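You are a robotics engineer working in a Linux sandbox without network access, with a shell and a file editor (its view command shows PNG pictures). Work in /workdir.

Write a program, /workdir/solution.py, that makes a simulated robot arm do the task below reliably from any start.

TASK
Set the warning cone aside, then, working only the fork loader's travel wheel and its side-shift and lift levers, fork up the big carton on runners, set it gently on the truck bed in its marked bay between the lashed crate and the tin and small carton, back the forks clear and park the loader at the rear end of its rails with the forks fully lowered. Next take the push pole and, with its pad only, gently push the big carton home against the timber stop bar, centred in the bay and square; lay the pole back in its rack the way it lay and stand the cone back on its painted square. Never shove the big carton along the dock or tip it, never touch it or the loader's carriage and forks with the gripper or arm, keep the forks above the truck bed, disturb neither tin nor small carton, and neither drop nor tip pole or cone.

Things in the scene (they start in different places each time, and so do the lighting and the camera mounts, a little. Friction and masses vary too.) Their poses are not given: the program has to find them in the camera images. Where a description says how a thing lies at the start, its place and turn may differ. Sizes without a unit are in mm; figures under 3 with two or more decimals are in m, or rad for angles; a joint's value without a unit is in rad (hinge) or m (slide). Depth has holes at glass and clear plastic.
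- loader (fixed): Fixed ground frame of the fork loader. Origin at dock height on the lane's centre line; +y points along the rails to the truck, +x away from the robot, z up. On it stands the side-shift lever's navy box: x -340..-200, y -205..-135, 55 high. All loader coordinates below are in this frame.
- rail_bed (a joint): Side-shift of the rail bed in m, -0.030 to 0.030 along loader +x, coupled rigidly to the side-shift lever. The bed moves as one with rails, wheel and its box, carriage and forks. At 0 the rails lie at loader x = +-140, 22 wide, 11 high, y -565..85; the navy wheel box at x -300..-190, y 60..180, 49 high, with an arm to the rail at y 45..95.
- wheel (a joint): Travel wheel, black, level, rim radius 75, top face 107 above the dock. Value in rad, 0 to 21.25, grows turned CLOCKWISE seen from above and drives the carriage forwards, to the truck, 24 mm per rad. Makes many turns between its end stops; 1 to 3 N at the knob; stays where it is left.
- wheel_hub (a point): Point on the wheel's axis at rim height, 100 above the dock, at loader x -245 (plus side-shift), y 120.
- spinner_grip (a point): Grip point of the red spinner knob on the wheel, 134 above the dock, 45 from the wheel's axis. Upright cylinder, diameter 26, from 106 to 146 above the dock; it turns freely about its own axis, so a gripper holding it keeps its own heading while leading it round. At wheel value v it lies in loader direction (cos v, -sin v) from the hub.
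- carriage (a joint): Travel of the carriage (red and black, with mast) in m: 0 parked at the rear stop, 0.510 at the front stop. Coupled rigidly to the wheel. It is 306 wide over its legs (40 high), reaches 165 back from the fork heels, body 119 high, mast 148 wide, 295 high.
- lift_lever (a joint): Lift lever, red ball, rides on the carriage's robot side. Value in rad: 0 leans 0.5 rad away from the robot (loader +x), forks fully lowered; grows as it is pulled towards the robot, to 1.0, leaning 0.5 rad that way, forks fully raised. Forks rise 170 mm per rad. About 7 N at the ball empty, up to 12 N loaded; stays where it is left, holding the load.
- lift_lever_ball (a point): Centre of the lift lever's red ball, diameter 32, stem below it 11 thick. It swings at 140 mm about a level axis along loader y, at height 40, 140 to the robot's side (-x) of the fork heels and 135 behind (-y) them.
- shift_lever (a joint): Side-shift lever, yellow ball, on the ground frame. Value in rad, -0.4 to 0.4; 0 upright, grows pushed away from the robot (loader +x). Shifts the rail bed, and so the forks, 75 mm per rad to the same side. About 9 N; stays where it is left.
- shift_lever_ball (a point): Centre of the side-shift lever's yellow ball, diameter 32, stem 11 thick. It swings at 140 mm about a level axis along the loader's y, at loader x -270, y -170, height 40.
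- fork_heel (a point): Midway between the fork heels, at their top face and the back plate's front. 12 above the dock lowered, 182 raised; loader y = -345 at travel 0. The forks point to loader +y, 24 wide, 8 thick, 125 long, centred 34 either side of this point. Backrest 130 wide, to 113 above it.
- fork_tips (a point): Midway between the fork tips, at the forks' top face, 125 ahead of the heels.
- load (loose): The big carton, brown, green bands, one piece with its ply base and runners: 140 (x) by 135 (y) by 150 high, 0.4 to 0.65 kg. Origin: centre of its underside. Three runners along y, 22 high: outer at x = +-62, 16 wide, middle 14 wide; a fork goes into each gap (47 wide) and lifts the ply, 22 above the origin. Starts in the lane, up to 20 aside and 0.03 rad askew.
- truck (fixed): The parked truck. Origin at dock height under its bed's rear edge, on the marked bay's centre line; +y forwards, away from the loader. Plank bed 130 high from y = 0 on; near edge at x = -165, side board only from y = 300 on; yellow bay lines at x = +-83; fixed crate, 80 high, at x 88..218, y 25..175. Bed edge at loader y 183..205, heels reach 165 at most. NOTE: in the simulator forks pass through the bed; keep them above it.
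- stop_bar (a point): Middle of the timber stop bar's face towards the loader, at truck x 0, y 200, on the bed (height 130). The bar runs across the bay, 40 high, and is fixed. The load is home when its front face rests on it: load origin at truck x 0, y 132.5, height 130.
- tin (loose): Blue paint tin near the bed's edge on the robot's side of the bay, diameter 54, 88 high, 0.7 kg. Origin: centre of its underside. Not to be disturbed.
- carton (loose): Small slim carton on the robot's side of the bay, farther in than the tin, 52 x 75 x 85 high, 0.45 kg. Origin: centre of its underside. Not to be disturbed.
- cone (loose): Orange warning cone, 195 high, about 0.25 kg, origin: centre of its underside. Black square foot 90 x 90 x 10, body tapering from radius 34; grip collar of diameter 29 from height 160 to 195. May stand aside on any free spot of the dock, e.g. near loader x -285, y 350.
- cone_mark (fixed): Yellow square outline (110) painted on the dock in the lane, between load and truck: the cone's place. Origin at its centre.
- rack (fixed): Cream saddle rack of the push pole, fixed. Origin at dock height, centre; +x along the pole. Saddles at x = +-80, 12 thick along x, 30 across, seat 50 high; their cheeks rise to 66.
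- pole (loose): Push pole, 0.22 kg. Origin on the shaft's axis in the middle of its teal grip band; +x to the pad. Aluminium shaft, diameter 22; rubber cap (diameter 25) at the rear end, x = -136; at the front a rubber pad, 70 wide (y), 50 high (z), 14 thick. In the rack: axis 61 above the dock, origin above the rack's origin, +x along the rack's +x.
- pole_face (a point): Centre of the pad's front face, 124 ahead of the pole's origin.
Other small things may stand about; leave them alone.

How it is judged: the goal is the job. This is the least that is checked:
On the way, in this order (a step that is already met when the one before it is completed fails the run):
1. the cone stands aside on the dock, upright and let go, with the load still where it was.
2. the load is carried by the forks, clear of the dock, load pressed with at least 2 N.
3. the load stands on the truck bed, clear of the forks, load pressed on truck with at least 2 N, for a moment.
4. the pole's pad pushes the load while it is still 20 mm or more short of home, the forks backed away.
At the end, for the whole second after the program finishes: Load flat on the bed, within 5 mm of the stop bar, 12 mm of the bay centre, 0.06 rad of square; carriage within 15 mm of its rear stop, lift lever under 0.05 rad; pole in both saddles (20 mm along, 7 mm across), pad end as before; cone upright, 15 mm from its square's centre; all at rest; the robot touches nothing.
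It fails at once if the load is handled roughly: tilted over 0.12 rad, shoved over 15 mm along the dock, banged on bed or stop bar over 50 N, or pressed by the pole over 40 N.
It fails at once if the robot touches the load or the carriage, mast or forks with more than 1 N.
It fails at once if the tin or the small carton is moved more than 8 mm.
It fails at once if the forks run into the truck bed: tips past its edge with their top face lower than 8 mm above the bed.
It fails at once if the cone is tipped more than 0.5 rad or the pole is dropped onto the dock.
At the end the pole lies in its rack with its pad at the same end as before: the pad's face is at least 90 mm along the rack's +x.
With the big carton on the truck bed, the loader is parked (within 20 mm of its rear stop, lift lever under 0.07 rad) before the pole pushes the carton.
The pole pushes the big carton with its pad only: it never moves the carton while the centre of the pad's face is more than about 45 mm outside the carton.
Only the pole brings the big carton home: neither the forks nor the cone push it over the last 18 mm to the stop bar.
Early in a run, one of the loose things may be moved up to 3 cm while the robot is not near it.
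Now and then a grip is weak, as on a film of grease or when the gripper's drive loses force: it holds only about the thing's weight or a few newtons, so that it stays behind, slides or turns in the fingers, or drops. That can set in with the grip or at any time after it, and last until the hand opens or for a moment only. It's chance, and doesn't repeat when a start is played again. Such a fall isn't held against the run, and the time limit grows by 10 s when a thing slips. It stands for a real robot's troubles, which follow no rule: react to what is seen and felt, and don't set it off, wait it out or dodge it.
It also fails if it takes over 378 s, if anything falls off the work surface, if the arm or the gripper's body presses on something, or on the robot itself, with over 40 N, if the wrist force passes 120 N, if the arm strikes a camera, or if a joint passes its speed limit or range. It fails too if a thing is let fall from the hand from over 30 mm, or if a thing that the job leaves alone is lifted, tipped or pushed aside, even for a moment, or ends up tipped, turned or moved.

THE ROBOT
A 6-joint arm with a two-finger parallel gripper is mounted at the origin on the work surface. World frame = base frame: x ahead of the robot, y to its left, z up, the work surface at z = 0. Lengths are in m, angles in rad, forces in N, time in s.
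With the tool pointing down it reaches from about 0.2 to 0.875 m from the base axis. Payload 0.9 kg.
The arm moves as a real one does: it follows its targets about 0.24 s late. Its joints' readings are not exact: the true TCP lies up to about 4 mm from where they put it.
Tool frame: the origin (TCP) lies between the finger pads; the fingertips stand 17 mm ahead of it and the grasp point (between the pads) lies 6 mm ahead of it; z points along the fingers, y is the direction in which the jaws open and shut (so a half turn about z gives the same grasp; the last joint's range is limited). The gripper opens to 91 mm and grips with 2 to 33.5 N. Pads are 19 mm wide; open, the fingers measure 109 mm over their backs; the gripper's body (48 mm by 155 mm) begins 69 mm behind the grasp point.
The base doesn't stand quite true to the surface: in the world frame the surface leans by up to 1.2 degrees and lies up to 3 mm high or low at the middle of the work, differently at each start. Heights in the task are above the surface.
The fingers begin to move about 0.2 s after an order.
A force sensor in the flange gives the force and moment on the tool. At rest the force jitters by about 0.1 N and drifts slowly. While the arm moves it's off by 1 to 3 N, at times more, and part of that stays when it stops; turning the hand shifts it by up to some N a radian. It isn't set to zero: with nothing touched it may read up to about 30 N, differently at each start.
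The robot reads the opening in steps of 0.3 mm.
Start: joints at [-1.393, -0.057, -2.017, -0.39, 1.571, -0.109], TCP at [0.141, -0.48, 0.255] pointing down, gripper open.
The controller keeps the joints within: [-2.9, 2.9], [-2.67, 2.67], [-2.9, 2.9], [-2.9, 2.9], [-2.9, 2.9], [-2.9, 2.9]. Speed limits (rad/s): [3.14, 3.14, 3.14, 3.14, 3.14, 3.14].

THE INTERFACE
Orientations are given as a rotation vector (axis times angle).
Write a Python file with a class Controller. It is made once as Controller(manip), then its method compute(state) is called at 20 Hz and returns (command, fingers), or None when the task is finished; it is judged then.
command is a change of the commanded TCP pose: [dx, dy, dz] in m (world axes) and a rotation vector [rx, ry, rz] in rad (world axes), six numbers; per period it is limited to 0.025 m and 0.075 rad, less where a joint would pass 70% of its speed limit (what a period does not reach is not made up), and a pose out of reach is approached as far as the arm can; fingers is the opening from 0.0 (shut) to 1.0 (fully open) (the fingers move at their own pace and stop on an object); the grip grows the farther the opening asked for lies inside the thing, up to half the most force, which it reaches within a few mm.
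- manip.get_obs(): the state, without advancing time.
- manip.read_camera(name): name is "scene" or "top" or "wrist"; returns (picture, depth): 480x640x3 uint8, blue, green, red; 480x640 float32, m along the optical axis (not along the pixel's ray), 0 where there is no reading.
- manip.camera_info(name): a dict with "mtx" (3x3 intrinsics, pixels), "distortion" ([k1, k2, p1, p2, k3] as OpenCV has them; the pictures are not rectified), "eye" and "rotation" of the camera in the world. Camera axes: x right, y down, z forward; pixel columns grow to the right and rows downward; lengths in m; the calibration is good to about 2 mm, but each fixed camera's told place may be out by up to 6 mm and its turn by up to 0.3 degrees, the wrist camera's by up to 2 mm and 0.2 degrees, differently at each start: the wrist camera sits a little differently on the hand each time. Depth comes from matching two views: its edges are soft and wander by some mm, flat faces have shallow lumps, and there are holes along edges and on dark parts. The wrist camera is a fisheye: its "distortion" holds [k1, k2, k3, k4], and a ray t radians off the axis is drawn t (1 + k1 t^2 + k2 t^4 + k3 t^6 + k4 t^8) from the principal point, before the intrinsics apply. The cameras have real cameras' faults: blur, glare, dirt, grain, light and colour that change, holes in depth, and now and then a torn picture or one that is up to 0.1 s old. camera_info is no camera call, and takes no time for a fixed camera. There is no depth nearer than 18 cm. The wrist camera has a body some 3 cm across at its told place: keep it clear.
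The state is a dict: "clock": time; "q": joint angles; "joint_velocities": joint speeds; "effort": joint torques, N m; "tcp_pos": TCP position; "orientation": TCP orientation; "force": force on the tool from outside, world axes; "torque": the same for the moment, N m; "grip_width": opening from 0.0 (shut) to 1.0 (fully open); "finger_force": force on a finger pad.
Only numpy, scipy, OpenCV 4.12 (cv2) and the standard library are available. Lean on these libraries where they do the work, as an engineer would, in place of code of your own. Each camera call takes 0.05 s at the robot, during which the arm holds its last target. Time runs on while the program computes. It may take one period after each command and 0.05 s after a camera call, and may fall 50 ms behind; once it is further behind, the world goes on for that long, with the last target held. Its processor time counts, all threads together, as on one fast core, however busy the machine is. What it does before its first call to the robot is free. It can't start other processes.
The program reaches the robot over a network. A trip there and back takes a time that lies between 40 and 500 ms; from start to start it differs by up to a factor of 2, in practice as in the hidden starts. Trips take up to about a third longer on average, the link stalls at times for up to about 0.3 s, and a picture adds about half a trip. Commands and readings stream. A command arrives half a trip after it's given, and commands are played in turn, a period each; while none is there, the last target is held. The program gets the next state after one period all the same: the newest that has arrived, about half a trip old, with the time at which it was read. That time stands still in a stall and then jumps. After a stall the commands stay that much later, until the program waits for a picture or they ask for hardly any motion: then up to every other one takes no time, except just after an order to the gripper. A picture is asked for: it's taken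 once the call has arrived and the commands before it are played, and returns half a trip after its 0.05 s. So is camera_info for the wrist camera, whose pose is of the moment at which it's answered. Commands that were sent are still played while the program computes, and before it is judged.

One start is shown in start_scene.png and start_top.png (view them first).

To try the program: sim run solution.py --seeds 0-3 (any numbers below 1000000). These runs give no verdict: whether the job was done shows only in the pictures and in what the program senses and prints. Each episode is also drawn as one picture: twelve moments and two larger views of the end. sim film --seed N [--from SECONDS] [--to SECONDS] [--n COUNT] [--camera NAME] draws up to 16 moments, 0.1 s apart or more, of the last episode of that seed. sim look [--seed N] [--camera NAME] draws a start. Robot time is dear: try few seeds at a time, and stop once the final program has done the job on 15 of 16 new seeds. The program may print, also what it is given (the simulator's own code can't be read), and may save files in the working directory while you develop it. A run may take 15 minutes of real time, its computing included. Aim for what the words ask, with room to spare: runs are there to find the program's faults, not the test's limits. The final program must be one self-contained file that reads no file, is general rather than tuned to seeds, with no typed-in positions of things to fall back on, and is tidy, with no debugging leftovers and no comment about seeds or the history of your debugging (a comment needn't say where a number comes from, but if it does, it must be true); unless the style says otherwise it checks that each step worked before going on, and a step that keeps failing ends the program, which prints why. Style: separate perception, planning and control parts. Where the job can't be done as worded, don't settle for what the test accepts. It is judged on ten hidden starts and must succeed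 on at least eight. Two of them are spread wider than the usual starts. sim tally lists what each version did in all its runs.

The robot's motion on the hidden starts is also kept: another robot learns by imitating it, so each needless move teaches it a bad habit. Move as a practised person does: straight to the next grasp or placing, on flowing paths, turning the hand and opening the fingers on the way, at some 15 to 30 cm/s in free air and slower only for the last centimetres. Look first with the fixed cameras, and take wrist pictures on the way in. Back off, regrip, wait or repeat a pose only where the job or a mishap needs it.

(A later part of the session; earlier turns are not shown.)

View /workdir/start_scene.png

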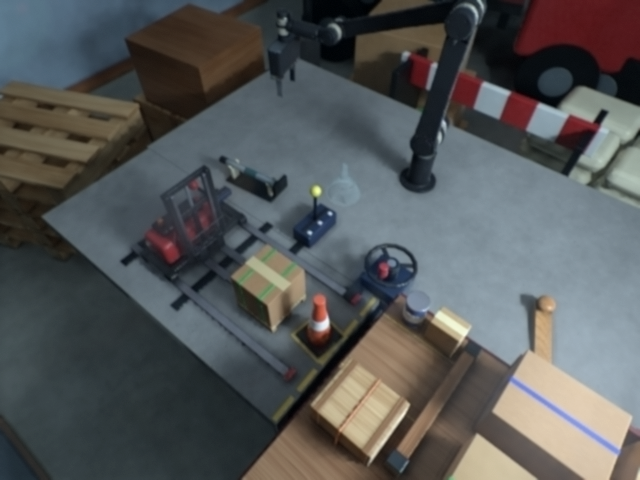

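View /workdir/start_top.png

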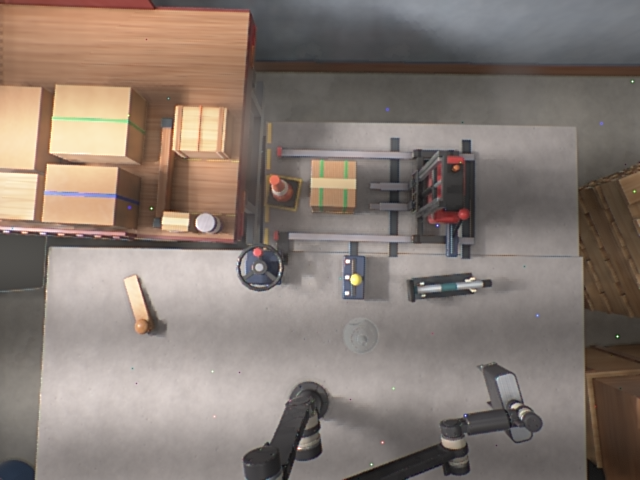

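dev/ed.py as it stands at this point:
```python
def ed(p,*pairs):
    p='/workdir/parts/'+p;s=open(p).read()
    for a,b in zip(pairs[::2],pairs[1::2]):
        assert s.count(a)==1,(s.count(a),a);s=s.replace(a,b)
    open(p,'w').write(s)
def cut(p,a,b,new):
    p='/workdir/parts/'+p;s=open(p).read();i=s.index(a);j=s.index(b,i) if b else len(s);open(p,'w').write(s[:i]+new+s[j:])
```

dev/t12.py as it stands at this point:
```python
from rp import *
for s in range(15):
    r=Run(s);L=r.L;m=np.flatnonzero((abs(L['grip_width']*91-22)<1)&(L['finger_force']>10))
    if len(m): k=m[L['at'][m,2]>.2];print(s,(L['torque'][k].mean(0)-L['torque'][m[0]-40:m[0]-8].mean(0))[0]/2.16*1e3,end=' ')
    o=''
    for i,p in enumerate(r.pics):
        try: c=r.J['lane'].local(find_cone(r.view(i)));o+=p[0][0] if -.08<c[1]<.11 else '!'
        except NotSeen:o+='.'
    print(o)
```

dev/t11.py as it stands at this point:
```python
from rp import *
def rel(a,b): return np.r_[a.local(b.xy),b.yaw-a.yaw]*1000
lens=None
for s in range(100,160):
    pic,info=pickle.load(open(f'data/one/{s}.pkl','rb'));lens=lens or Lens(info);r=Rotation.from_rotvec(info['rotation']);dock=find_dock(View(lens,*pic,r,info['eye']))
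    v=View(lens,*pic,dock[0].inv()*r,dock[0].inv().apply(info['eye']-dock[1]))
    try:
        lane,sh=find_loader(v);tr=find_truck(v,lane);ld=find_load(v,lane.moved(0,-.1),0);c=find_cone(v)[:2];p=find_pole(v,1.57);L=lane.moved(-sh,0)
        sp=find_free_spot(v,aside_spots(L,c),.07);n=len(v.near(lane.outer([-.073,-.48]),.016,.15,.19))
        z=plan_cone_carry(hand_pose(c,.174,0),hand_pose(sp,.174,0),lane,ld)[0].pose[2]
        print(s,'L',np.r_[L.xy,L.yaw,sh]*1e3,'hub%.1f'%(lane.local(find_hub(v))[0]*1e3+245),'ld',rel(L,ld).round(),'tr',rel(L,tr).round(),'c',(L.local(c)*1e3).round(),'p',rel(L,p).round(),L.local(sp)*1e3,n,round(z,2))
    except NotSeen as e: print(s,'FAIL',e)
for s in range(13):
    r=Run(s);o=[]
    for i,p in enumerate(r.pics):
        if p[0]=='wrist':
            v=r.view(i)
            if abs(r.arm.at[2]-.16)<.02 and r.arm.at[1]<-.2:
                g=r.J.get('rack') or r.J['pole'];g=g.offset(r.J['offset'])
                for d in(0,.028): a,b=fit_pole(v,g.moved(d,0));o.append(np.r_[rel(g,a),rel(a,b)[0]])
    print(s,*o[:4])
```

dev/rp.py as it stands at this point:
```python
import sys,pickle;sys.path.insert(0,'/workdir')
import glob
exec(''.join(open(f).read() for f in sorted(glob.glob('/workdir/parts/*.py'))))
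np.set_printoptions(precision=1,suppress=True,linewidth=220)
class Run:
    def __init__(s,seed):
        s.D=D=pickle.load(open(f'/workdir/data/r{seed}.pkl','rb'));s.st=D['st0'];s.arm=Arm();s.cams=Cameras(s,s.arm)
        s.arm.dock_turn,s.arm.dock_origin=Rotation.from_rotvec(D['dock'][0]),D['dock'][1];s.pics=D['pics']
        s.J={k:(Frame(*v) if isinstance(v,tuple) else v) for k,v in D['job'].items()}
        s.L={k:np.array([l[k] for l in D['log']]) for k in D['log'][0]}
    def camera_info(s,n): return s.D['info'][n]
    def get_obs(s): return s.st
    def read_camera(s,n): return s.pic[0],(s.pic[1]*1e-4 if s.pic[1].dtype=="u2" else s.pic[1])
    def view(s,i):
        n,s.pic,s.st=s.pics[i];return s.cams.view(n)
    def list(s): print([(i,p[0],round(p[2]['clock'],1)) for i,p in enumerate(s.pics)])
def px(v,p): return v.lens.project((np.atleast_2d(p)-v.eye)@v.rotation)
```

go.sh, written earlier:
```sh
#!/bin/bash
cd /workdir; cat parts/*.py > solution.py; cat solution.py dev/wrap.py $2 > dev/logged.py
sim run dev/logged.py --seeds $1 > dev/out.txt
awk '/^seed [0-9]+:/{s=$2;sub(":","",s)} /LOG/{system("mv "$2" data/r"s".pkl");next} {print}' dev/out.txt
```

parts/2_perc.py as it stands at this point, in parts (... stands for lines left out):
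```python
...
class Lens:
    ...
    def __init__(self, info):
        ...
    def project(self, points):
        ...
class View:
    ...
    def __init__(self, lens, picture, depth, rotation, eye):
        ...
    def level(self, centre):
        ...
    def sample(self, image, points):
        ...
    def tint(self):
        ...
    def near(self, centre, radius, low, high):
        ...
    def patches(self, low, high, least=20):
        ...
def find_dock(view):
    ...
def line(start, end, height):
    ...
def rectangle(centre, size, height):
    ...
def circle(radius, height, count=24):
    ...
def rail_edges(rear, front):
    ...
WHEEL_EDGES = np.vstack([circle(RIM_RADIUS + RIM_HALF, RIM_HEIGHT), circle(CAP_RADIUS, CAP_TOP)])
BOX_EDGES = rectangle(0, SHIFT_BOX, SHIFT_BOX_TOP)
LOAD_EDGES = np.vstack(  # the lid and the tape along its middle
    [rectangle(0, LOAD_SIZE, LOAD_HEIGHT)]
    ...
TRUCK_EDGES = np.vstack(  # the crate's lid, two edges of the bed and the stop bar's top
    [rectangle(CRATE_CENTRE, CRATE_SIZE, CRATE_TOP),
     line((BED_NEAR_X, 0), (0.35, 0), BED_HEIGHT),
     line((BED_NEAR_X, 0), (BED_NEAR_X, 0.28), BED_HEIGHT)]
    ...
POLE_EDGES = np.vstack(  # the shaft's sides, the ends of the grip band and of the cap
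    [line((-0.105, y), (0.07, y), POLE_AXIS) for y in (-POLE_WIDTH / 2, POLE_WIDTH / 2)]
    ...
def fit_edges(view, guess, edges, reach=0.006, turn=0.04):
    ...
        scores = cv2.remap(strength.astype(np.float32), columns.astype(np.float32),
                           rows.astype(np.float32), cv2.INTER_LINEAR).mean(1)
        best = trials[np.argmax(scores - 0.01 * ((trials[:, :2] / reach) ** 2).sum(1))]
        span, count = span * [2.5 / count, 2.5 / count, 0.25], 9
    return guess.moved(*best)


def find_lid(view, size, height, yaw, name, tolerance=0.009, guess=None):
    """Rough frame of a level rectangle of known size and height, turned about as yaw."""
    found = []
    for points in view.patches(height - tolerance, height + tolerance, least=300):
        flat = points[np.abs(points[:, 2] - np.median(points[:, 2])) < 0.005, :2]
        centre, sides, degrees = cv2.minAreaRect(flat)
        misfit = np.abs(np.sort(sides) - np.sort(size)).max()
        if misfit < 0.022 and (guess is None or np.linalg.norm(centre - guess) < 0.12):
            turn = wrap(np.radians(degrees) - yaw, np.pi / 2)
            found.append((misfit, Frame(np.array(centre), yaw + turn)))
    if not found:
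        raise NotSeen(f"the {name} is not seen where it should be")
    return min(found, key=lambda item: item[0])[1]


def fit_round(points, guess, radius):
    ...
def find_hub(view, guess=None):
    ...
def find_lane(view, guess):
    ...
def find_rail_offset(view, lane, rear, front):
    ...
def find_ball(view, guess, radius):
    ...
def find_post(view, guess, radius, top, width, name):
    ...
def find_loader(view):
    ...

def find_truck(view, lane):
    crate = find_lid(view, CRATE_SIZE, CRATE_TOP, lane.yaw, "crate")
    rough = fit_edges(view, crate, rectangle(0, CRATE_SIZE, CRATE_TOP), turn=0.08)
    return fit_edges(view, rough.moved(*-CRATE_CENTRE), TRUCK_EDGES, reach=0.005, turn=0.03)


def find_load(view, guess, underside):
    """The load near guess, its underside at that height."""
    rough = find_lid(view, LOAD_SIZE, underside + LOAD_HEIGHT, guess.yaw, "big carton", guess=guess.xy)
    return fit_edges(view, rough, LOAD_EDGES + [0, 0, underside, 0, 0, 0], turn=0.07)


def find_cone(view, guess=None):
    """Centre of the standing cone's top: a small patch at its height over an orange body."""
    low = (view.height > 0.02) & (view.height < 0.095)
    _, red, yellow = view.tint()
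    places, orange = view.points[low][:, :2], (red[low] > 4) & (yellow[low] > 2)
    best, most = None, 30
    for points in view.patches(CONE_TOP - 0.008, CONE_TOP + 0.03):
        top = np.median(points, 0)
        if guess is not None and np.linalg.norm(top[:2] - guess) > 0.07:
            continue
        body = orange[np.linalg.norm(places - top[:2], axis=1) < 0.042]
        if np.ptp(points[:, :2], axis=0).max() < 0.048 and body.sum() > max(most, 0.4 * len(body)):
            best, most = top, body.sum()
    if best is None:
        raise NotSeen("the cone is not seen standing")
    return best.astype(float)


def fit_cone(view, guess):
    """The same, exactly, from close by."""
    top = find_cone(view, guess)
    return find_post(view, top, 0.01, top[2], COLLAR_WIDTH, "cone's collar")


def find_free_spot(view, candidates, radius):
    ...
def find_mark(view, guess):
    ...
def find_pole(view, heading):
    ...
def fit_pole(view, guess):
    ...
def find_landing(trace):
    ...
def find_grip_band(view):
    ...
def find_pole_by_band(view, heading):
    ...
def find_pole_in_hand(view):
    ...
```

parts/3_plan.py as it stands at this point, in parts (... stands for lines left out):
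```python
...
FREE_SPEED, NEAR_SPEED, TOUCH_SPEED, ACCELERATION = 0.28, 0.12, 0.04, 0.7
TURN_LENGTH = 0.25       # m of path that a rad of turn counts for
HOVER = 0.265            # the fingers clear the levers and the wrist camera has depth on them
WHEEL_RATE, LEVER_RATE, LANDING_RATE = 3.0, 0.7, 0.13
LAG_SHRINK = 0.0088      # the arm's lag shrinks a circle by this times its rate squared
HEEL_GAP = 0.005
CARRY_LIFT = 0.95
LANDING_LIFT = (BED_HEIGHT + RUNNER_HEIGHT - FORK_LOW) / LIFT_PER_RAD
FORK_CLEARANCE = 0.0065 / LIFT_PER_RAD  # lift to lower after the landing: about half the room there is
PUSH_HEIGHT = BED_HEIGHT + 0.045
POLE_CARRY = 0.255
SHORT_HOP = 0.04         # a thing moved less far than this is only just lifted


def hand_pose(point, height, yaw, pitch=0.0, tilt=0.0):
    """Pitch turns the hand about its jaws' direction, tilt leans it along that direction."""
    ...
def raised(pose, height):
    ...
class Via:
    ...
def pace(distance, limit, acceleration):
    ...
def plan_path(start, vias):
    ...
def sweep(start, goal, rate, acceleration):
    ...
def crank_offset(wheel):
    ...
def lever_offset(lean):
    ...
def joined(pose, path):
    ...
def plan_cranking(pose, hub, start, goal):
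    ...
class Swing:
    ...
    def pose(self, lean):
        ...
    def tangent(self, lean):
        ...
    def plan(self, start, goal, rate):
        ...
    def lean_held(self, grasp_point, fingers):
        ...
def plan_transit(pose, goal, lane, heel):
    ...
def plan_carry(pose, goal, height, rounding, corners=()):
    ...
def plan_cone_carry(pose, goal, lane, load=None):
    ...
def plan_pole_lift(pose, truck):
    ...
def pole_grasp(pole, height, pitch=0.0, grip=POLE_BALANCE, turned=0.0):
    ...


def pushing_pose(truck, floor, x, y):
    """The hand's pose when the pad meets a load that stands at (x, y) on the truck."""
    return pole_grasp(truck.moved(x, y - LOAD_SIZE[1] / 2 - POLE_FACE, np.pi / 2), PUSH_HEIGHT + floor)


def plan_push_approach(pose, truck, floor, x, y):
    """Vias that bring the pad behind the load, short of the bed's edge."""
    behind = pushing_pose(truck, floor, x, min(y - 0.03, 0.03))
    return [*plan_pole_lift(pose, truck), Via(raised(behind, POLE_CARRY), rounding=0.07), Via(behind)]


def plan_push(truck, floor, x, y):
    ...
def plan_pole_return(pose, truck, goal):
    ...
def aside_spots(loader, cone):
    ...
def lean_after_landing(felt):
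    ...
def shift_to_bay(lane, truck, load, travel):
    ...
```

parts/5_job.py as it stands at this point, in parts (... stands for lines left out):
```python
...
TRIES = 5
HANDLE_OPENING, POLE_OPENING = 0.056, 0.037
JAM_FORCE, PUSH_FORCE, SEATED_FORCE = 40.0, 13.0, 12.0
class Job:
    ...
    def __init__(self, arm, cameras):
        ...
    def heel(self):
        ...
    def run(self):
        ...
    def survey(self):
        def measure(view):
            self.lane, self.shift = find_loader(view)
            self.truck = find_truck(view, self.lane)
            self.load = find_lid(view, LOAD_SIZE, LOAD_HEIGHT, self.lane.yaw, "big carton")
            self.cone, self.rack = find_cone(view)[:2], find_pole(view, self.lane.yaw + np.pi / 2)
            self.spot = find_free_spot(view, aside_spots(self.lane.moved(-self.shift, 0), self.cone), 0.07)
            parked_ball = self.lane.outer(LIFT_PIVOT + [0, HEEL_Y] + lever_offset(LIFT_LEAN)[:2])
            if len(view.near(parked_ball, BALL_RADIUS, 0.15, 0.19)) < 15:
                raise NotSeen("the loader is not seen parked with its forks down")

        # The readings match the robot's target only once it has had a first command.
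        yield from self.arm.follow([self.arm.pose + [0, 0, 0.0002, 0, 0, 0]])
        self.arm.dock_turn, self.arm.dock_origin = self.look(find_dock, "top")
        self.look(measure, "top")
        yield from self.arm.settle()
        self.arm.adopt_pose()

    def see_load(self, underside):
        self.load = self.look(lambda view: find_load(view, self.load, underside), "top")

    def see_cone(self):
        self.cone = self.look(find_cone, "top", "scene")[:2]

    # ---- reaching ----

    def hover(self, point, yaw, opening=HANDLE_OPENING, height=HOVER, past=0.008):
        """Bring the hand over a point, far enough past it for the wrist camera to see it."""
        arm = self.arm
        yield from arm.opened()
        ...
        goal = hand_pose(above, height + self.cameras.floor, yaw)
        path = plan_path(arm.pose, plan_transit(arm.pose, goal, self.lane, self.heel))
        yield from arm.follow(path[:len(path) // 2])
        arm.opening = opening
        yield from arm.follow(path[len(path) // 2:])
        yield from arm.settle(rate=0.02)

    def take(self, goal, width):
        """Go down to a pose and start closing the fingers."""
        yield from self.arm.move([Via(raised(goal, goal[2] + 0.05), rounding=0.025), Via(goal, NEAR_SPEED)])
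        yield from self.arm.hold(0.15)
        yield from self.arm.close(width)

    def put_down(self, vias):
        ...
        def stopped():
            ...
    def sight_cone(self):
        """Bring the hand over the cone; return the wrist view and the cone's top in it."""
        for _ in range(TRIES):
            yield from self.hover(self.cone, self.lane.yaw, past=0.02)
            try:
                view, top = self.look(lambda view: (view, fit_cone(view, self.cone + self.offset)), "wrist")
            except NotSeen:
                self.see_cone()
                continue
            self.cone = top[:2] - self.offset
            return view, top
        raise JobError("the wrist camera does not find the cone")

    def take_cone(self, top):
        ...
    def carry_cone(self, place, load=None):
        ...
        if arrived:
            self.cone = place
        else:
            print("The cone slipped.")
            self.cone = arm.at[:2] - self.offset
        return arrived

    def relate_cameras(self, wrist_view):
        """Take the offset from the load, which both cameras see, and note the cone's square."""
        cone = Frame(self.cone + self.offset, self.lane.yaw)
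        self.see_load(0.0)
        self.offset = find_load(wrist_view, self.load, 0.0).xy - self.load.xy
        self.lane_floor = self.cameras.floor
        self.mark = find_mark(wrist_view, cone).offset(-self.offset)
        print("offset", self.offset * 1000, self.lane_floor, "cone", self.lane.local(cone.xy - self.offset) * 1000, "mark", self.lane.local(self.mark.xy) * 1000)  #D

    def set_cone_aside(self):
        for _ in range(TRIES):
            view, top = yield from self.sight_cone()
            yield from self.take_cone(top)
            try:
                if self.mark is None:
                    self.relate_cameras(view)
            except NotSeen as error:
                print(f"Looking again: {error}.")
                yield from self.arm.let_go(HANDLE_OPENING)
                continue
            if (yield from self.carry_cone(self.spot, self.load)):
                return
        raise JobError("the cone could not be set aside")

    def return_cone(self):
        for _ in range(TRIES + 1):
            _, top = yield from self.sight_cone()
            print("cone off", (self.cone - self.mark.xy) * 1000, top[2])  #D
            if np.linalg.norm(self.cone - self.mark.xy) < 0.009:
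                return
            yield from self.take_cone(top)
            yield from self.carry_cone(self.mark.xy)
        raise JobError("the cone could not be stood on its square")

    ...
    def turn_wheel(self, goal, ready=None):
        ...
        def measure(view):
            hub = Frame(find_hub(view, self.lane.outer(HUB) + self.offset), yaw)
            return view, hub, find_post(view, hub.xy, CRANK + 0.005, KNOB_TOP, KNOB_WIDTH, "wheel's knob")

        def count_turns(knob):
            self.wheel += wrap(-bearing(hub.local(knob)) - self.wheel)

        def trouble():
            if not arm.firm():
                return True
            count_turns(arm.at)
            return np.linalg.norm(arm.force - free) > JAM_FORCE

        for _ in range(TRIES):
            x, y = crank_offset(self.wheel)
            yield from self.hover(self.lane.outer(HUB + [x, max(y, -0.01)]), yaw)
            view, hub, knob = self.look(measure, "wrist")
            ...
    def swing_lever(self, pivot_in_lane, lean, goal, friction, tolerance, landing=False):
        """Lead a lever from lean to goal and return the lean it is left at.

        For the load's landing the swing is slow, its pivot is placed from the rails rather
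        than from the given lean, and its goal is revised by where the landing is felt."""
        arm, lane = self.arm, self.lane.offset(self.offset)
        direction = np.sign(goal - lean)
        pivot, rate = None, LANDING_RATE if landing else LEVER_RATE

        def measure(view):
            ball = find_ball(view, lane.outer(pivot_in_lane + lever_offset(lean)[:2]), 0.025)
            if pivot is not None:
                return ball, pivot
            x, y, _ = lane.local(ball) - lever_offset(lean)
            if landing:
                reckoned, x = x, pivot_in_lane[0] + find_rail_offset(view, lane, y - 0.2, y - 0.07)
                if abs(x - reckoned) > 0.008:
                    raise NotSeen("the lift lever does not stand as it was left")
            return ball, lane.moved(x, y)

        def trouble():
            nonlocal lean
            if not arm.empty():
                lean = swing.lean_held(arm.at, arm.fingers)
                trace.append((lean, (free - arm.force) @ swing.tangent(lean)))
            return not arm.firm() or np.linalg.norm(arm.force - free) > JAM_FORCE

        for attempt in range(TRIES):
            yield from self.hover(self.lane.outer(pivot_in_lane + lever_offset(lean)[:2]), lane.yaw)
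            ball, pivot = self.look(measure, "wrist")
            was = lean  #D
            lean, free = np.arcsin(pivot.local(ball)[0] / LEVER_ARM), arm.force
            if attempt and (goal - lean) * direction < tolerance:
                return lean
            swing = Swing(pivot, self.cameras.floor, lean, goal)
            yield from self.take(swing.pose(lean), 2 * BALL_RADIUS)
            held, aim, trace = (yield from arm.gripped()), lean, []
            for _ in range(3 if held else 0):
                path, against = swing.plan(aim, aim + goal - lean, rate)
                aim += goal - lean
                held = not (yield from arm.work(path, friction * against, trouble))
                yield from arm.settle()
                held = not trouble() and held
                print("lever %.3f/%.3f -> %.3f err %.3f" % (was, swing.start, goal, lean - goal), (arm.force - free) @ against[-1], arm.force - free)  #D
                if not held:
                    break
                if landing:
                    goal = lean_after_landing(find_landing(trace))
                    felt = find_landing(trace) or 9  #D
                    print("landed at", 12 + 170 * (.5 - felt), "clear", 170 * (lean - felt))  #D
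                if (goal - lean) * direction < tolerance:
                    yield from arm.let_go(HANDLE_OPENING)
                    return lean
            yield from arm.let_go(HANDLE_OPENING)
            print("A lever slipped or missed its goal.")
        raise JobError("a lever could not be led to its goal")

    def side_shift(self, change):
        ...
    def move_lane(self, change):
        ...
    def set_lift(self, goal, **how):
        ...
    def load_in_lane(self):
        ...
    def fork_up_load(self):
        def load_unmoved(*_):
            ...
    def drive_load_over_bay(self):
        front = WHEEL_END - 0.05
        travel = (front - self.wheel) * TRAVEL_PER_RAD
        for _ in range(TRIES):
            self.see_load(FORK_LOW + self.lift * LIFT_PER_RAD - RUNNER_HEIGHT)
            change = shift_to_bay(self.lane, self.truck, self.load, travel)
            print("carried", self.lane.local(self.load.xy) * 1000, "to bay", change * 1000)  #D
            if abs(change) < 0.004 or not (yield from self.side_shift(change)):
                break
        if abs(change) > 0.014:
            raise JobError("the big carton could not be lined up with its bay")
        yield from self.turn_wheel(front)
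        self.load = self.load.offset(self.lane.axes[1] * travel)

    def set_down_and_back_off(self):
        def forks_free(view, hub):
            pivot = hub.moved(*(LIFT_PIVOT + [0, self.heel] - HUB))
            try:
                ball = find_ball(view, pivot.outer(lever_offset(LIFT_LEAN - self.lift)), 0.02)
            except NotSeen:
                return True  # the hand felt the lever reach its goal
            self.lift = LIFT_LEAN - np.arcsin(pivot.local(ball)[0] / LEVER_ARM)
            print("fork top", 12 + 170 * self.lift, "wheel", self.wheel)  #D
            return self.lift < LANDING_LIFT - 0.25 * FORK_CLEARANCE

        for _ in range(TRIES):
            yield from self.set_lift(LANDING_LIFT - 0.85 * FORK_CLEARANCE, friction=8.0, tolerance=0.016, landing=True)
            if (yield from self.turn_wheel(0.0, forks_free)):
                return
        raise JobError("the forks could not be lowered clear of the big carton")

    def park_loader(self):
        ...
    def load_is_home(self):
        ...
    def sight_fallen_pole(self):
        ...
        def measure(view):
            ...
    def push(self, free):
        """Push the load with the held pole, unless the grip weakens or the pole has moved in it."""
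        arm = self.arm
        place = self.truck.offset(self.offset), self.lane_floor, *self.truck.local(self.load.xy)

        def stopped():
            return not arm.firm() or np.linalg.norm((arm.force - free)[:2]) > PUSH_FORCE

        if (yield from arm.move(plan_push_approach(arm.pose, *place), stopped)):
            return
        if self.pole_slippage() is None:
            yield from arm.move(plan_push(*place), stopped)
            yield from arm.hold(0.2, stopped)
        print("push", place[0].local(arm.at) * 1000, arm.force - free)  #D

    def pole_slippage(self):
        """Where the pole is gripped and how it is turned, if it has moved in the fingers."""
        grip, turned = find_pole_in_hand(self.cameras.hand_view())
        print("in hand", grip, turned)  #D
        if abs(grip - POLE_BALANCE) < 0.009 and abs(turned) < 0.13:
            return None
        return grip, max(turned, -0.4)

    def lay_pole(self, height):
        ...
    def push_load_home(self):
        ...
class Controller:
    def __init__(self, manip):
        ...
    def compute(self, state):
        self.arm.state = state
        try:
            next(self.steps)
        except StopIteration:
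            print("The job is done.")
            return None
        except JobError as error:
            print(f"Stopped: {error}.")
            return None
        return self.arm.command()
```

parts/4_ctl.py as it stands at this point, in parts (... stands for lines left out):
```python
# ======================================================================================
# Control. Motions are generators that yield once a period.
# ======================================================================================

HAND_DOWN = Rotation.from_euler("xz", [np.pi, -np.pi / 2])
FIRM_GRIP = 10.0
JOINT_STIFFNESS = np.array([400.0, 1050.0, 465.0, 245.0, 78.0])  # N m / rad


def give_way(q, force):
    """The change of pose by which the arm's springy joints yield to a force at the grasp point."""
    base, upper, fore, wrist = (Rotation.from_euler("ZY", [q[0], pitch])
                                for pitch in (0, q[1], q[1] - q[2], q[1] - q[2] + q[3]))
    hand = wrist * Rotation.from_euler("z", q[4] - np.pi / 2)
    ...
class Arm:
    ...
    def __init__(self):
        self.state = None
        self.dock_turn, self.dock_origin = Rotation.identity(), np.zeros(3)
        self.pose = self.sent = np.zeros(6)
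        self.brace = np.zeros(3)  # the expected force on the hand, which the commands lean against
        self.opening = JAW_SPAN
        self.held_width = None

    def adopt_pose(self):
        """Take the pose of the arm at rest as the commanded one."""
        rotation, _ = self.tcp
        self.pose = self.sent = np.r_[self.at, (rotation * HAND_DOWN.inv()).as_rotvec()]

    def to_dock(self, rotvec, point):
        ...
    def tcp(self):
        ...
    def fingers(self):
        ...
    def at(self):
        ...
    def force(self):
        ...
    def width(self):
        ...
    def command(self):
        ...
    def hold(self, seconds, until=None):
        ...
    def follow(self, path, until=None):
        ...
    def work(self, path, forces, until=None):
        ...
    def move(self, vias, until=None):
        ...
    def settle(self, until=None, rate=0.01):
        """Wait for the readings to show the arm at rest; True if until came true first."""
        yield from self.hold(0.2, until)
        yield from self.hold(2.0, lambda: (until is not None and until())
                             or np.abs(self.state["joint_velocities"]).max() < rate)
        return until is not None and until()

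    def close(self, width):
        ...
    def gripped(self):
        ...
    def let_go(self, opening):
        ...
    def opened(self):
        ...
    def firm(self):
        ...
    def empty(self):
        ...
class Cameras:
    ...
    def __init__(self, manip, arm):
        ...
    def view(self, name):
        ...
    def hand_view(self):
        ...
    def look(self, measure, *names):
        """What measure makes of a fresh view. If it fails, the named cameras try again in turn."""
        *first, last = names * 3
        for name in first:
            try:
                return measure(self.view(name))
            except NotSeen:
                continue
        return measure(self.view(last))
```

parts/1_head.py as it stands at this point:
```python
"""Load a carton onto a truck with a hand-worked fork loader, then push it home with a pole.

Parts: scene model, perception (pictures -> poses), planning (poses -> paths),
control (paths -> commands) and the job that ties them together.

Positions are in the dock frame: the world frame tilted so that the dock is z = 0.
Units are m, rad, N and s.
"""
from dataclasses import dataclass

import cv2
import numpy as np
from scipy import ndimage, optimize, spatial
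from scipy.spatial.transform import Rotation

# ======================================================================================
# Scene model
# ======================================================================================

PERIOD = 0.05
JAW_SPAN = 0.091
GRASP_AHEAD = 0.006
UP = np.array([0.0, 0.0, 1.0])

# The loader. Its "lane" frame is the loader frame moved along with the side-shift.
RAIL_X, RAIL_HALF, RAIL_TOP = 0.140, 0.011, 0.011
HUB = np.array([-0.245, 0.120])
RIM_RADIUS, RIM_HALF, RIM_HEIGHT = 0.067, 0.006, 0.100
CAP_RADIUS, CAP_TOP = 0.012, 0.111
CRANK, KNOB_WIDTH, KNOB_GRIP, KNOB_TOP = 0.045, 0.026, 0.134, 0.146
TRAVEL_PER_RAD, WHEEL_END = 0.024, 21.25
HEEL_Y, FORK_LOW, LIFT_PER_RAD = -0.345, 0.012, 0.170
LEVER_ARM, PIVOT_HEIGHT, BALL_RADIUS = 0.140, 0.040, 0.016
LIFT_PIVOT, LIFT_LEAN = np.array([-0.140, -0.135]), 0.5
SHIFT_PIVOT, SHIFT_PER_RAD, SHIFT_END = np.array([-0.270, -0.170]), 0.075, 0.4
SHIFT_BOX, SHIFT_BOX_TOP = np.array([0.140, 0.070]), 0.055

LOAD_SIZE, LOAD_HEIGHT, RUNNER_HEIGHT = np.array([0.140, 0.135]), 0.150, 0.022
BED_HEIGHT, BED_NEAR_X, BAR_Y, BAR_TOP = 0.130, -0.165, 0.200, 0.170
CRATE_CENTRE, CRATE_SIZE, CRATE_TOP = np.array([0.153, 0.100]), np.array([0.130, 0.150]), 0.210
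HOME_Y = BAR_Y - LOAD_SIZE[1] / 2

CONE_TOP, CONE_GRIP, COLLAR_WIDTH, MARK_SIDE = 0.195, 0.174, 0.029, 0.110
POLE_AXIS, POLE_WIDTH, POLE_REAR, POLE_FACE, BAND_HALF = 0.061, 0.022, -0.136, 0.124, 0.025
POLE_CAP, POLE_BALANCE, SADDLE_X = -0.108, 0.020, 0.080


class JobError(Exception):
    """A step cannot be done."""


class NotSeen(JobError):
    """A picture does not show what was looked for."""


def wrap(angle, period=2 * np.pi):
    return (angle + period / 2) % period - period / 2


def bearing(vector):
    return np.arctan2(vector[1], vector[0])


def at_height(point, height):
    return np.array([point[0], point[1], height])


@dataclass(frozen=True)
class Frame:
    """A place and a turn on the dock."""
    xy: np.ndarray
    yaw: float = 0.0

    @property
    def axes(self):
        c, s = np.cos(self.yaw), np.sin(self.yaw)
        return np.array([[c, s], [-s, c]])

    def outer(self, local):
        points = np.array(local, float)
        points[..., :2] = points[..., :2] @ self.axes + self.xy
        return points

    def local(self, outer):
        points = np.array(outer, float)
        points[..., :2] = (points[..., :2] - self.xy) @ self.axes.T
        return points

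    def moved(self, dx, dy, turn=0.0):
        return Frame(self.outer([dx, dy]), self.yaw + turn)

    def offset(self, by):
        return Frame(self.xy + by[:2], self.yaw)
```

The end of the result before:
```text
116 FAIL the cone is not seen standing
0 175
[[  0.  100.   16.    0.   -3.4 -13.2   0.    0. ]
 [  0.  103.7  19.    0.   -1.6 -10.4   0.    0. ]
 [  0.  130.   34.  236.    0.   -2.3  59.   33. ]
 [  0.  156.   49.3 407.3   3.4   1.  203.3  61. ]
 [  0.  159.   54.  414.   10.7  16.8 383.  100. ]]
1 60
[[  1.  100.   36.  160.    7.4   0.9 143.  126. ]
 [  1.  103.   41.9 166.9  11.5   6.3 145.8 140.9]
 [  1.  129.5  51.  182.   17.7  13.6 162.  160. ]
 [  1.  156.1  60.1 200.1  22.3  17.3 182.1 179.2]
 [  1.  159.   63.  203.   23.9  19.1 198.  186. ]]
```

```bash
cd /workdir/dev; python3 - <<'E'
from ed import *
cut('2_perc.py','    low = (view.height > 0.02)','    if best is None','''    band = (view.height > 0.02) & (view.height < 0.15)
    below, orange = view.points[band], view.tint()[1][band] > 4
    best, most = None, 30
    for points in view.patches(CONE_TOP - 0.008, CONE_TOP + 0.03):
        top = np.median(points, 0)
        if np.ptp(points[:, :2], axis=0).max() > 0.048:
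            continue
        if guess is not None and np.linalg.norm(top[:2] - guess) > 0.07:
            continue
        body = np.linalg.norm(below[:, :2] - top[:2], axis=1) < 0.042
        solid = (below[body, 2] > 0.065).sum() > 0.3 * body.sum()  # unlike a ball on a stem
        if solid and orange[body].sum() > max(most, 0.3 * body.sum()):
            best, most = top, orange[body].sum()
''')
ed('3_plan.py',"BED_HEIGHT + 0.045","BED_HEIGHT + 0.048")
ed('5_job.py',"abs(turned) < 0.13","abs(turned) < 0.16")
E
cd ..; python3 dev/t12.py | cut -d' ' -f1,3;  python3 dev/t11.py | awk '/FAIL/{print} /^1[0-9][0-9] L/{n++} END{print n}'
(cat dev/tam.py; echo "POLE_Y=-.3;WHICH='pole cone2'.split()") > dev/ta.py; dev/go.sh 13 dev/ta.py | tail -26; dev/go.sh 15 dev/ta.py | tail -26
```

```text
0 tttw....tw!t.twww.tt...tww
1 tttw..!.tw!t.twww.t...twww
2 tttw.w..!.tw!t.twww.t...tww
3 tttw....tw!t!twww.!...tww
4 tttw....tw!t!twww.t...tww
5 tttw....tw!t!twww.t...tww
6 tttw!..w!t!twww!t...twwww
7 ttw..wt!t!twww.t.t.wwwtwwwtwwww
8 ttw.w..twt!t.twww.t.t.ww
9 ttw.!.twt!t.twww.t.t.ww
10 ttw...twt!twww.t.t.ww
11 ttw..wtwt!twtwww!t.t.t.ww
12 ttw...twt.t.twww.t.t.ww
13 ttw...twt!.t!twwww.t....tt.t...ttststs
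14 ttw...twt!t.twww!t....tt.t.t.t.ww
60
    62.3 landed at -1433.0 clear -1579.499
    66.2 fork top 147.853 wheel 21.182
    75.2 wheel 0.046 0.0
    83.3 lever -0.299/-0.299 -> 0.500 err -0.003 12.649 [-8.8  1.1 10.2]
    83.5 parked at 1.345
    83.5 on truck [-0.4 32.4] -0.054
    86.3 pole [-0.4  0. ] 0.0
    89.7 TAMPER pole
    90.1 in hand -0.01 0.675
    90.6 The pole slipped.
    93.9 on truck [-0.2 32.6] -0.055
    98.4 fallen [-117.7 -261.5] 0.749 0.024 0.01
    103.6 in hand 0.024 0.125
    107.5 push [  1.4 -37.9 173.5] [-2.2 -9.5 -1.6]
    107.5 in hand 0.022 0.075
    112.7 on truck [ -1.2 131.7] 0.005
    115.8 pole [-3.   0.2] -0.005
    119.2 cone off [-309.2  -89.5] 0.194
    122.0 TAMPER cone2
    122.8 The cone slipped.
    127.7 cone off [-180.8  -91.6] 0.199
    133.9 cone off [16.6  0.1] 0.194
    139.2 cone off [ 0.3 -0.5] 0.194
    139.2 The job is done.
seed 13 drawn, picture: /workdir/pics/film_91_13.png
1 run
  printed:
    6.6 offset [ 3.3 -2.6] -0.005 cone [ 2.8 74.5] mark [ 2.8 76.5]
    10.8 lane corr [-0.1  0.3] load [  14.4 -126.8] -0.025
    16.6 lever -0.157/-0.157 -> 0.036 err 0.000 12.378 [-12.2   1.2   3.7]
    17.0 lane corr [0.8 0.5] load [  -0.7 -127.2] -0.015
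    25.7 wheel 6.011 6.035
    34.3 lever 0.500/0.500 -> -0.450 err 0.003 13.131 [ 9.2  1.5 11.3]
    34.6 carried [  -1.2 -126.5] to bay -8.057
    40.6 lever 0.047/0.047 -> -0.060 err 0.008 11.727 [11.6 -0.5  2.9]
    40.9 carried [   0.1 -126.4] to bay -1.885
    52.5 wheel 21.177 21.2
    58.5 lever -0.447/-0.435 -> -0.291 err -0.001 13.413 [-15.7  -0.3   5.7]
    58.5 landed at 155.78 clear 9.187
    62.8 fork top 142.127 wheel 21.137
    71.8 wheel 0.022 0.0
    80.5 lever -0.265/-0.265 -> 0.500 err -0.003 16.166 [-12.8   0.6  10.3]
    80.8 parked at 2.08
    80.8 on truck [ 5.5 31.4] -0.037
    83.9 pole [ 0.1 -0. ] 0.0
    86.9 TAMPER pole
    87.4 in hand 0.058 0.7
    88.0 The pole slipped.
    91.0 on truck [ 5.4 31.4] -0.037
    91.0 Stopped: the pole lies too near the carriage to be picked up.
seed 15 drawn, picture: /workdir/pics/film_92_15.png
1 run
```

```bash
cd /workdir/dev; python3 - <<'E'
from ed import *
cut('2_perc.py','def find_load(view','def find_cone','''def find_load(view, guess, underside):
    """The load near guess, its underside at that height."""
    top = underside + LOAD_HEIGHT
    try:
        rough, reach = find_lid(view, LOAD_SIZE, top, guess.yaw, "big carton", guess.xy), 0.006
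    except NotSeen:
        # Holes or the mast can spoil the lid's outline; guess will do if it lies wholly on the lid.
        heights = view.sample(view.height, guess.outer(rectangle(0, LOAD_SIZE - 0.02, top)[None, :, :3]))
        if np.isfinite(heights).mean() < 0.5 or np.nanmax(np.abs(heights - top)) > 0.012:
            raise
        rough, reach = guess, 0.01
    return fit_edges(view, rough, LOAD_EDGES + [0, 0, underside, 0, 0, 0], reach, turn=0.07)


def fit_load_front(view, guess):
    """Centre of the load on the dock, from a close view of the front half of its lid."""
    points = guess.local(view.near(guess.xy, 0.13, LOAD_HEIGHT - 0.005, LOAD_HEIGHT + 0.006))
    points = points[(np.abs(points[:, 0]) < 0.095) & (np.abs(points[:, 1] - 0.045) < 0.045), :2]
    if len(points) < 1000:
        raise NotSeen("the big carton is not seen from the wrist")
    (left, _), (right, front) = np.percentile(points, [1, 99], axis=0)
    rough = guess.moved((left + right) / 2, front - LOAD_SIZE[1] / 2)
    return fit_edges(view, rough, LOAD_EDGES[LOAD_EDGES[:, 1] > -0.03], turn=0.02).xy


''')
ed('2_perc.py',"name, tolerance=0.009, guess=None","name, guess=None","height - tolerance, height + tolerance","height - 0.009, height + 0.009","centre - guess) < 0.12","centre - guess) < 0.15",
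"def find_cone(view, guess=None):","def find_cone(view, guess=None, radius=0.07):","guess) > 0.07:","guess) > radius:")
ed('4_ctl.py','''        yield from self.hold(0.2, until)
        yield from self.hold(2.0, lambda: (until is not None and until())
                             or np.abs(self.state["joint_velocities"]).max() < rate)
''','''        due = self.clock + ECHO_TIME

        def at_rest():
            return self.state["clock"] > due and np.abs(self.state["joint_velocities"]).max() < rate

        yield from self.hold(2.5, lambda: (until is not None and until()) or at_rest())
''',"FIRM_GRIP = 10.0\n","FIRM_GRIP = 10.0\nECHO_TIME = 0.35  # until a command shows in the readings\n",
"        self.state = None\n","        self.state = None\n        self.clock = 0.0  # the readings' time, run on through stalls of the link\n",
"    def adopt_pose(",'''    def tick(self, state):
        self.state, self.clock = state, max(self.clock + PERIOD, state["clock"])

    def adopt_pose(''')
ed('3_plan.py','''def plan_push_approach(''','''def squared_up(truck, load):
    """Where the load stands on the truck once the pad has turned it square about its rear face."""
    return truck.local(load.outer([0, -LOAD_SIZE[1] / 2])) + [0, LOAD_SIZE[1] / 2]


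def plan_push_approach(''')
ed('5_job.py',"        self.arm.state = state\n","        self.arm.tick(state)\n",
"*self.truck.local(self.load.xy)","*squared_up(self.truck, self.load)",
"        yield from self.arm.settle()\n        self.arm.adopt_pose()","        yield from self.arm.hold(0.15)\n        self.arm.adopt_pose()",
'''    def see_cone(self):
        self.cone = self.look(find_cone, "top", "scene")[:2]

''','',"                self.see_cone()\n",'''                self.cone = self.look(lambda view: find_cone(view, self.cone, 0.22), "top", "scene")[:2]\n''',
'''    def take(self''','''    def sight(self, point, measure):
        """What measure makes of the wrist view over a point; another angle may get rid of glare."""
        for past in (0.008, 0.025):
            yield from self.hover(point, self.lane.yaw, past=past)
            with suppress(NotSeen):
                return self.look(measure, "wrist")
        yield from self.hover(point - 0.04 * self.lane.axes[0], self.lane.yaw)
        return self.look(measure, "wrist")

    def take(self''',
'''            yield from self.hover(self.lane.outer(HUB + [x, max(y, -0.01)]), yaw)
            view, hub, knob = self.look(measure, "wrist")''','''            view, hub, knob = yield from self.sight(self.lane.outer(HUB + [x, max(y, -0.01)]), measure)''',
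'''            yield from self.hover(self.lane.outer(pivot_in_lane + lever_offset(lean)[:2]), lane.yaw)
            ball, pivot = self.look(measure, "wrist")''','''            ball, pivot = yield from self.sight(self.lane.outer(pivot_in_lane + lever_offset(lean)[:2]), measure)''',
'''                held = not (yield from arm.work(path, friction * against, trouble))
                yield from arm.settle()
                held = not trouble() and held
''','''                if (yield from arm.work(path, friction * against, trouble)) or (yield from arm.settle(trouble)):
                    yield from arm.settle(track)
                    break
''','''                if not held:
                    break
                if landing:''','''                if landing:''',
'''        def trouble():
            nonlocal lean''','''        def track():
            nonlocal lean''','''swing.tangent(lean)))
''','''swing.tangent(lean)))

        def trouble():
            track()
''',"0.85 * FORK","0.8 * FORK",
'''            if abs(change) < 0.004 or not (yield from self.side_shift(change)):
                break
''','''            before = self.lane.xy
            if abs(change) < 0.004 or not (yield from self.side_shift(change)):
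                break
            self.load = self.load.offset(self.lane.xy - before)
''')
cut('5_job.py','    def relate_cameras','    def return_cone','''    def set_cone_aside(self):
        """Also relates the two cameras, by the load that both see, and notes the cone's square."""
        stand, views = Frame(self.cone, self.lane.yaw), []
        for _ in range(TRIES):
            view, top = yield from self.sight_cone()
            yield from self.take_cone(top)
            if not views:
                self.see_load(0.0)
                self.offset = fit_load_front(view, self.load) - self.load.xy
                self.lane_floor = self.cameras.floor
                with suppress(NotSeen):
                    self.mark = find_mark(view, stand.offset(self.offset)).offset(-self.offset)
                print("offset", self.offset * 1000, self.lane_floor, "cone", self.lane.local(top[:2] - self.offset) * 1000, "was", self.lane.local(stand.xy) * 1000, "mark", self.mark and self.lane.local(self.mark.xy) * 1000)  #D
            if (yield from self.carry_cone(self.spot, self.load)):
                self.mark = self.mark or self.look(lambda view: find_mark(view, stand), "top")
                return
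        raise JobError("the cone could not be set aside")

'''.replace("stand, views = Frame(self.cone, self.lane.yaw), []","stand = Frame(self.cone, self.lane.yaw)").replace("for _ in","for attempt in").replace("if not views","if attempt == 0"))
ed('1_head.py',"from dataclasses","from contextlib import suppress\nfrom dataclasses")
ed('4_ctl.py','''            try:
                return measure(self.view(name))
            except NotSeen:
                continue
''','''            with suppress(NotSeen):
                return measure(self.view(name))
''')
E
cd ..; rm -f data/s?.pkl; cat > dev/t16.py <<'E'
from rp import *
for s in range(7,16):
    r=Run(s);w=r.view(2);t=r.view(3);l=find_load(t,r.J['lane'].moved(0,-.1),0);print(s,(fit_load_front(w,l)-l.xy)*1e3,r.J['offset']*1e3)
E
python3 dev/t16.py; dev/go.sh 16-21 | grep -v 'drawn\|wheel [0-9.]* [0-9]\|printed'
```

```text
7 [2.6 2.7] [2.7 4. ]
8 [-0.5  4.8] [-0.7  6.5]
9 [-6.9 -3. ] [-7.2 -2.9]
10 [1.1 2.9] [1.6 2.9]
11 [4.5 3.6] [4.7 7.3]
12 [ 1.4 -1.7] [ 1.5 -1.8]
13 [-4.8 -1.6] [-6.  -1.5]
14 [3.1 0.1] [3.  2.8]
15 [ 3.3 -2.4] [ 3.3 -2.6]
seed 16: ran (111.74 s, 0.42 s of it while the program computed)
  peaks (forces smoothed over 0.04 s; joint_speed as a share of its limit): {'wrist_N': 26.58, 'joint_speed': 0.32}
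    6.5 offset [4.2 9.5] -0.001 cone [ 1.1 60. ] was [ 0.4 59.6] mark [ 0.4 63.6]
    10.4 lane corr [-0.   0.1] load [ -10.6 -133.9] 0.017
    16.0 lever 0.212/0.212 -> 0.071 err 0.008 12.362 [12.4 -0.8  0.4]
    16.3 lane corr [ 0.5 -0. ] load [  -1.1 -134.2] 0.014
    33.0 lever 0.500/0.500 -> -0.450 err 0.016 15.242 [12.   3.  10.2]
    33.3 carried [  -1.  -135.1] to bay -16.783
    39.2 lever 0.085/0.085 -> -0.139 err 0.014 12.901 [12.3  2.5  5.2]
    39.5 carried [  -1. -135.] to bay -1.055
    57.2 lever -0.434/-0.413 -> -0.293 err -0.006 12.375 [-14.8   0.4   6.3]
    57.2 landed at 150.879 clear 3.142
    58.1 lever -0.434/-0.413 -> -0.279 err 0.001 12.057 [-14.2   0.    6. ]
    58.1 landed at 150.879 clear 6.718
    62.0 fork top 144.538 wheel 21.136
    79.2 lever -0.280/-0.280 -> 0.500 err -0.003 15.432 [-12.    1.2  10.3]
    79.5 parked at -2.46
    79.5 on truck [ 2.7 37.2] 0.002
    82.4 pole [-0.5  0. ] 0.0
    87.5 in hand 0.018 0.0
    91.6 push [  0.8 -39.4 177.1] [-0.7 -7.1 -0.9]
    91.6 in hand 0.014 -0.075
    96.8 on truck [  1.7 131.9] -0.0
    99.9 pole [-3.  -0.9] 0.0
    103.2 cone off [-335.6  -82.7] 0.194
    110.0 cone off [ 1.  -0.5] 0.195
    110.0 The job is done.
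seed 17: ran (113.22 s, 0.39 s of it while the program computed)
  peaks (forces smoothed over 0.04 s; joint_speed as a share of its limit): {'wrist_N': 25.71, 'joint_speed': 0.35}
    6.7 offset [ 7.6 -7.9] -0.003 cone [-14.6  66.1] was [-15.6  63.9] mark [-13.6  67.9]
    10.4 lane corr [-0.1  0. ] load [ -11.8 -113.6] -0.004
    16.2 lever -0.021/-0.021 -> -0.178 err 0.014 12.512 [11.4  0.3  7.1]
    16.5 lane corr [0.3 0.1] load [  -1.3 -113.7] -0.004
    33.8 lever 0.500/0.500 -> -0.450 err 0.004 13.6 [ 9.8  3.  11. ]
    34.1 carried [  -1.7 -114.5] to bay 16.878
    40.2 lever -0.161/-0.161 -> 0.064 err -0.003 12.494 [-12.3   2.5   3.3]
    40.6 carried [  -1.3 -114.6] to bay -0.148
    58.5 lever -0.446/-0.438 -> -0.293 err -0.006 13.063 [-15.    0.2   4.4]
    58.5 landed at 152.783 clear 4.942
    62.5 fork top 146.717 wheel 21.167
    80.4 lever -0.292/-0.292 -> 0.500 err -0.001 14.726 [-11.4   1.2   9.8]
    80.7 parked at 2.858
    80.7 on truck [ 0.4 52.5] 0.002
    83.6 pole [-0.4 -0. ] 0.0
    88.8 in hand 0.016 0.0
    92.5 push [  0.2 -36.  174.8] [ 1.1 -3.6 -2.5]
    92.5 in hand 0.016 -0.075
    97.8 on truck [  0.5 131.4] 0.004
    100.8 pole [-1.  -0.6] 0.002
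    104.3 cone off [-304.8  -84.7] 0.194
    111.3 cone off [ 0.7 -0.7] 0.194
    111.3 The job is done.
seed 18: ran (111.17 s, 0.39 s of it while the program computed)
  peaks (forces smoothed over 0.04 s; joint_speed as a share of its limit): {'wrist_N': 24.89, 'joint_speed': 0.31}
    6.6 offset [-1.3 -3.7] 0.003 cone [-31.9  71.1] was [-32.   64.9] mark [-32.   72.9]
    10.4 lane corr [0.  0.4] load [   3.2 -106. ] 0.01
    15.7 lever 0.207/0.207 -> 0.251 err -0.002 13.004 [-11.7   1.6   6.4]
    16.0 lane corr [0.  0.4] load [   0.1 -106.3] 0.008
    33.1 lever 0.500/0.500 -> -0.450 err 0.012 14.352 [10.2  3.4 12. ]
    33.5 carried [  -0.2 -108.4] to bay -22.796
    39.4 lever 0.249/0.249 -> -0.055 err 0.011 12.681 [12.5  0.1  3.5]
    39.7 carried [   0.1 -108.2] to bay -1.075
    56.6 lever -0.438/-0.424 -> -0.293 err -0.011 12.646 [-14.7  -2.    4.7]
    56.6 landed at 150.468 clear 1.786
    57.5 lever -0.438/-0.424 -> -0.276 err 0.001 12.722 [-14.5  -2.2   4.6]
    57.5 landed at 150.468 clear 6.718
    61.5 fork top 144.966 wheel 21.173
    79.1 lever -0.282/-0.282 -> 0.500 err -0.006 15.613 [-12.1   2.3  10.4]
    79.4 parked at 3.977
    79.4 on truck [ 1.5 50.1] -0.01
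    82.3 pole [0.9 0. ] 0.0
    87.5 in hand 0.022 0.05
    91.3 push [ -0.1 -34.6 181.6] [ 0.4 -1.  -2.6]
    91.3 in hand 0.02 0.025
    96.4 on truck [  0.9 132.4] 0.006
    99.4 pole [-2.  -0.4] 0.0
    102.7 cone off [-303.6  -84.6] 0.194
    109.4 cone off [0.3 0.1] 0.194
    109.4 The job is done.
seed 19: ran (105.33 s, 0.37 s of it while the program computed)
  peaks (forces smoothed over 0.04 s; joint_speed as a share of its limit): {'wrist_N': 27.31, 'joint_speed': 0.29}
    6.7 offset [-3.1 -6.6] 0.004 cone [-15.8  58.4] was [-19.7  56.3] mark [-17.7  62.3]
    10.4 lane corr [-0.   0.2] load [ -4.5 -98.8] 0.004
    15.8 lever -0.044/-0.044 -> -0.104 err 0.009 12.733 [12.5 -2.4  2.4]
    16.1 lane corr [ 1.2 -0.2] load [ -1.8 -98.5] 0.006
    33.2 lever 0.500/0.500 -> -0.450 err 0.018 15.316 [11.1  3.1 12.4]
    33.5 carried [  -2.  -100.6] to bay 1.819
    51.1 lever -0.432/-0.412 -> -0.293 err -0.007 12.578 [-14.5  -0.8   4.6]
    51.1 landed at 153.586 clear 5.602
    55.2 fork top 147.902 wheel 21.143
    73.0 lever -0.299/-0.299 -> 0.500 err -0.005 13.972 [-11.    1.4   9. ]
    73.2 parked at 2.05
    73.2 on truck [-1.2 32.7] 0.003
    75.9 pole [-0.  0.] 0.0
    81.2 in hand 0.016 -0.025
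    85.1 push [  0.7 -38.6 182.2] [-1.7 -7.  -1.3]
    85.1 in hand 0.028 0.175
    90.3 on truck [ -0.2 131.7] 0.011
    93.3 pole [ 8.  -1.5] -0.001
    96.8 cone off [-299.   -75.9] 0.195
    103.5 cone off [1.3 0.1] 0.194
    103.5 The job is done.
seed 20: ran (108.99 s, 0.45 s of it while the program computed)
  peaks (forces smoothed over 0.04 s; joint_speed as a share of its limit): {'wrist_N': 25.63, 'joint_speed': 0.35}
    6.6 offset [0.2 3.4] -0.006 cone [-13.7  70.2] was [-15.6  66. ] mark [-13.6  72. ]
    10.3 lane corr [-0.1  0.1] load [ -15.5 -128.9] 0.02
    15.7 lever 0.148/0.148 -> -0.059 err 0.009 12.642 [12.5  0.5  3.5]
    16.0 lane corr [0.3 0.2] load [  -1.  -128.6] 0.028
    32.7 lever 0.500/0.500 -> -0.450 err -0.000 10.813 [ 7.1  3.8 10.2]
    33.0 carried [  -1.2 -130.4] to bay 8.875
    38.6 lever -0.045/-0.045 -> 0.073 err -0.004 13.376 [-13.2   1.3   3. ]
    38.9 carried [  -1.7 -130.3] to bay 0.893
    56.2 lever -0.450/-0.449 -> -0.293 err -0.010 12.351 [-14.2   0.1   4.2]
    56.2 landed at 153.182 clear 4.757
    60.0 fork top 146.958 wheel 21.195
    77.3 lever -0.294/-0.294 -> 0.500 err -0.003 13.537 [-9.8  2.7 10.3]
    77.6 parked at 2.811
    77.6 on truck [ 0.1 44. ] 0.035
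    80.6 pole [ 0. -0.] 0.0
    85.6 in hand 0.018 0.0
    89.5 push [  0.7 -36.7 172.9] [ 0.6 -5.6 -1.4]
    89.5 in hand 0.018 -0.025
    94.5 on truck [  0.7 131.8] 0.01
    97.5 pole [-1.  -0.5] 0.001
    100.7 cone off [-316.7  -95. ] 0.195
    107.3 cone off [0.9 1.6] 0.195
    107.3 The job is done.
seed 21: ran (111.62 s, 0.41 s of it while the program computed)
  peaks (forces smoothed over 0.04 s; joint_speed as a share of its limit): {'wrist_N': 22.84, 'joint_speed': 0.36}
    6.8 offset [-7.  -4.3] -0.002 cone [15.2 64.1] was [12.  64.9] mark [14.  64.9]
    10.7 lane corr [-0.1  0.2] load [ 20.7 -89.2] -0.034
    16.4 lever -0.186/-0.186 -> 0.090 err 0.001 12.46 [-12.1   0.2   4.2]
    16.7 lane corr [ 2.7 -2. ] load [ -1.8 -87.1] -0.029
    33.8 lever 0.500/0.500 -> -0.450 err 0.013 14.598 [10.4  3.8 12.1]
    34.1 carried [ -1.5 -90.3] to bay 9.161
    39.7 lever 0.119/0.119 -> 0.241 err 0.002 12.794 [-11.9   0.3   5.3]
    40.0 carried [ -1.1 -90.4] to bay -0.529
    56.6 lever -0.437/-0.400 -> -0.293 err 0.002 11.216 [-13.   -1.5   4.1]
    56.6 landed at 146.527 clear 0.069
    57.6 lever -0.437/-0.400 -> -0.260 err -0.004 13.049 [-15.1  -1.8   6. ]
    57.6 landed at 146.502 clear 4.491
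    61.6 fork top 146.882 wheel 21.182
    79.2 lever -0.293/-0.293 -> 0.500 err -0.003 14.765 [-12.    1.3   8.7]
    79.5 parked at -2.842
    79.5 on truck [ 3.5 43.7] -0.036
    82.4 pole [-0.3 -0. ] 0.0
    87.6 in hand 0.02 0.05
    91.6 push [  1.7 -40.5 176.4] [-1.1 -8.6 -0.7]
    91.6 in hand 0.014 -0.05
    96.7 on truck [  2. 132.] 0.005
    99.7 pole [-1.  -0.5] -0.004
    103.0 cone off [-319.4  -78.7] 0.194
    109.8 cone off [0.3 2.2] 0.194
    109.8 The job is done.
6 run
```

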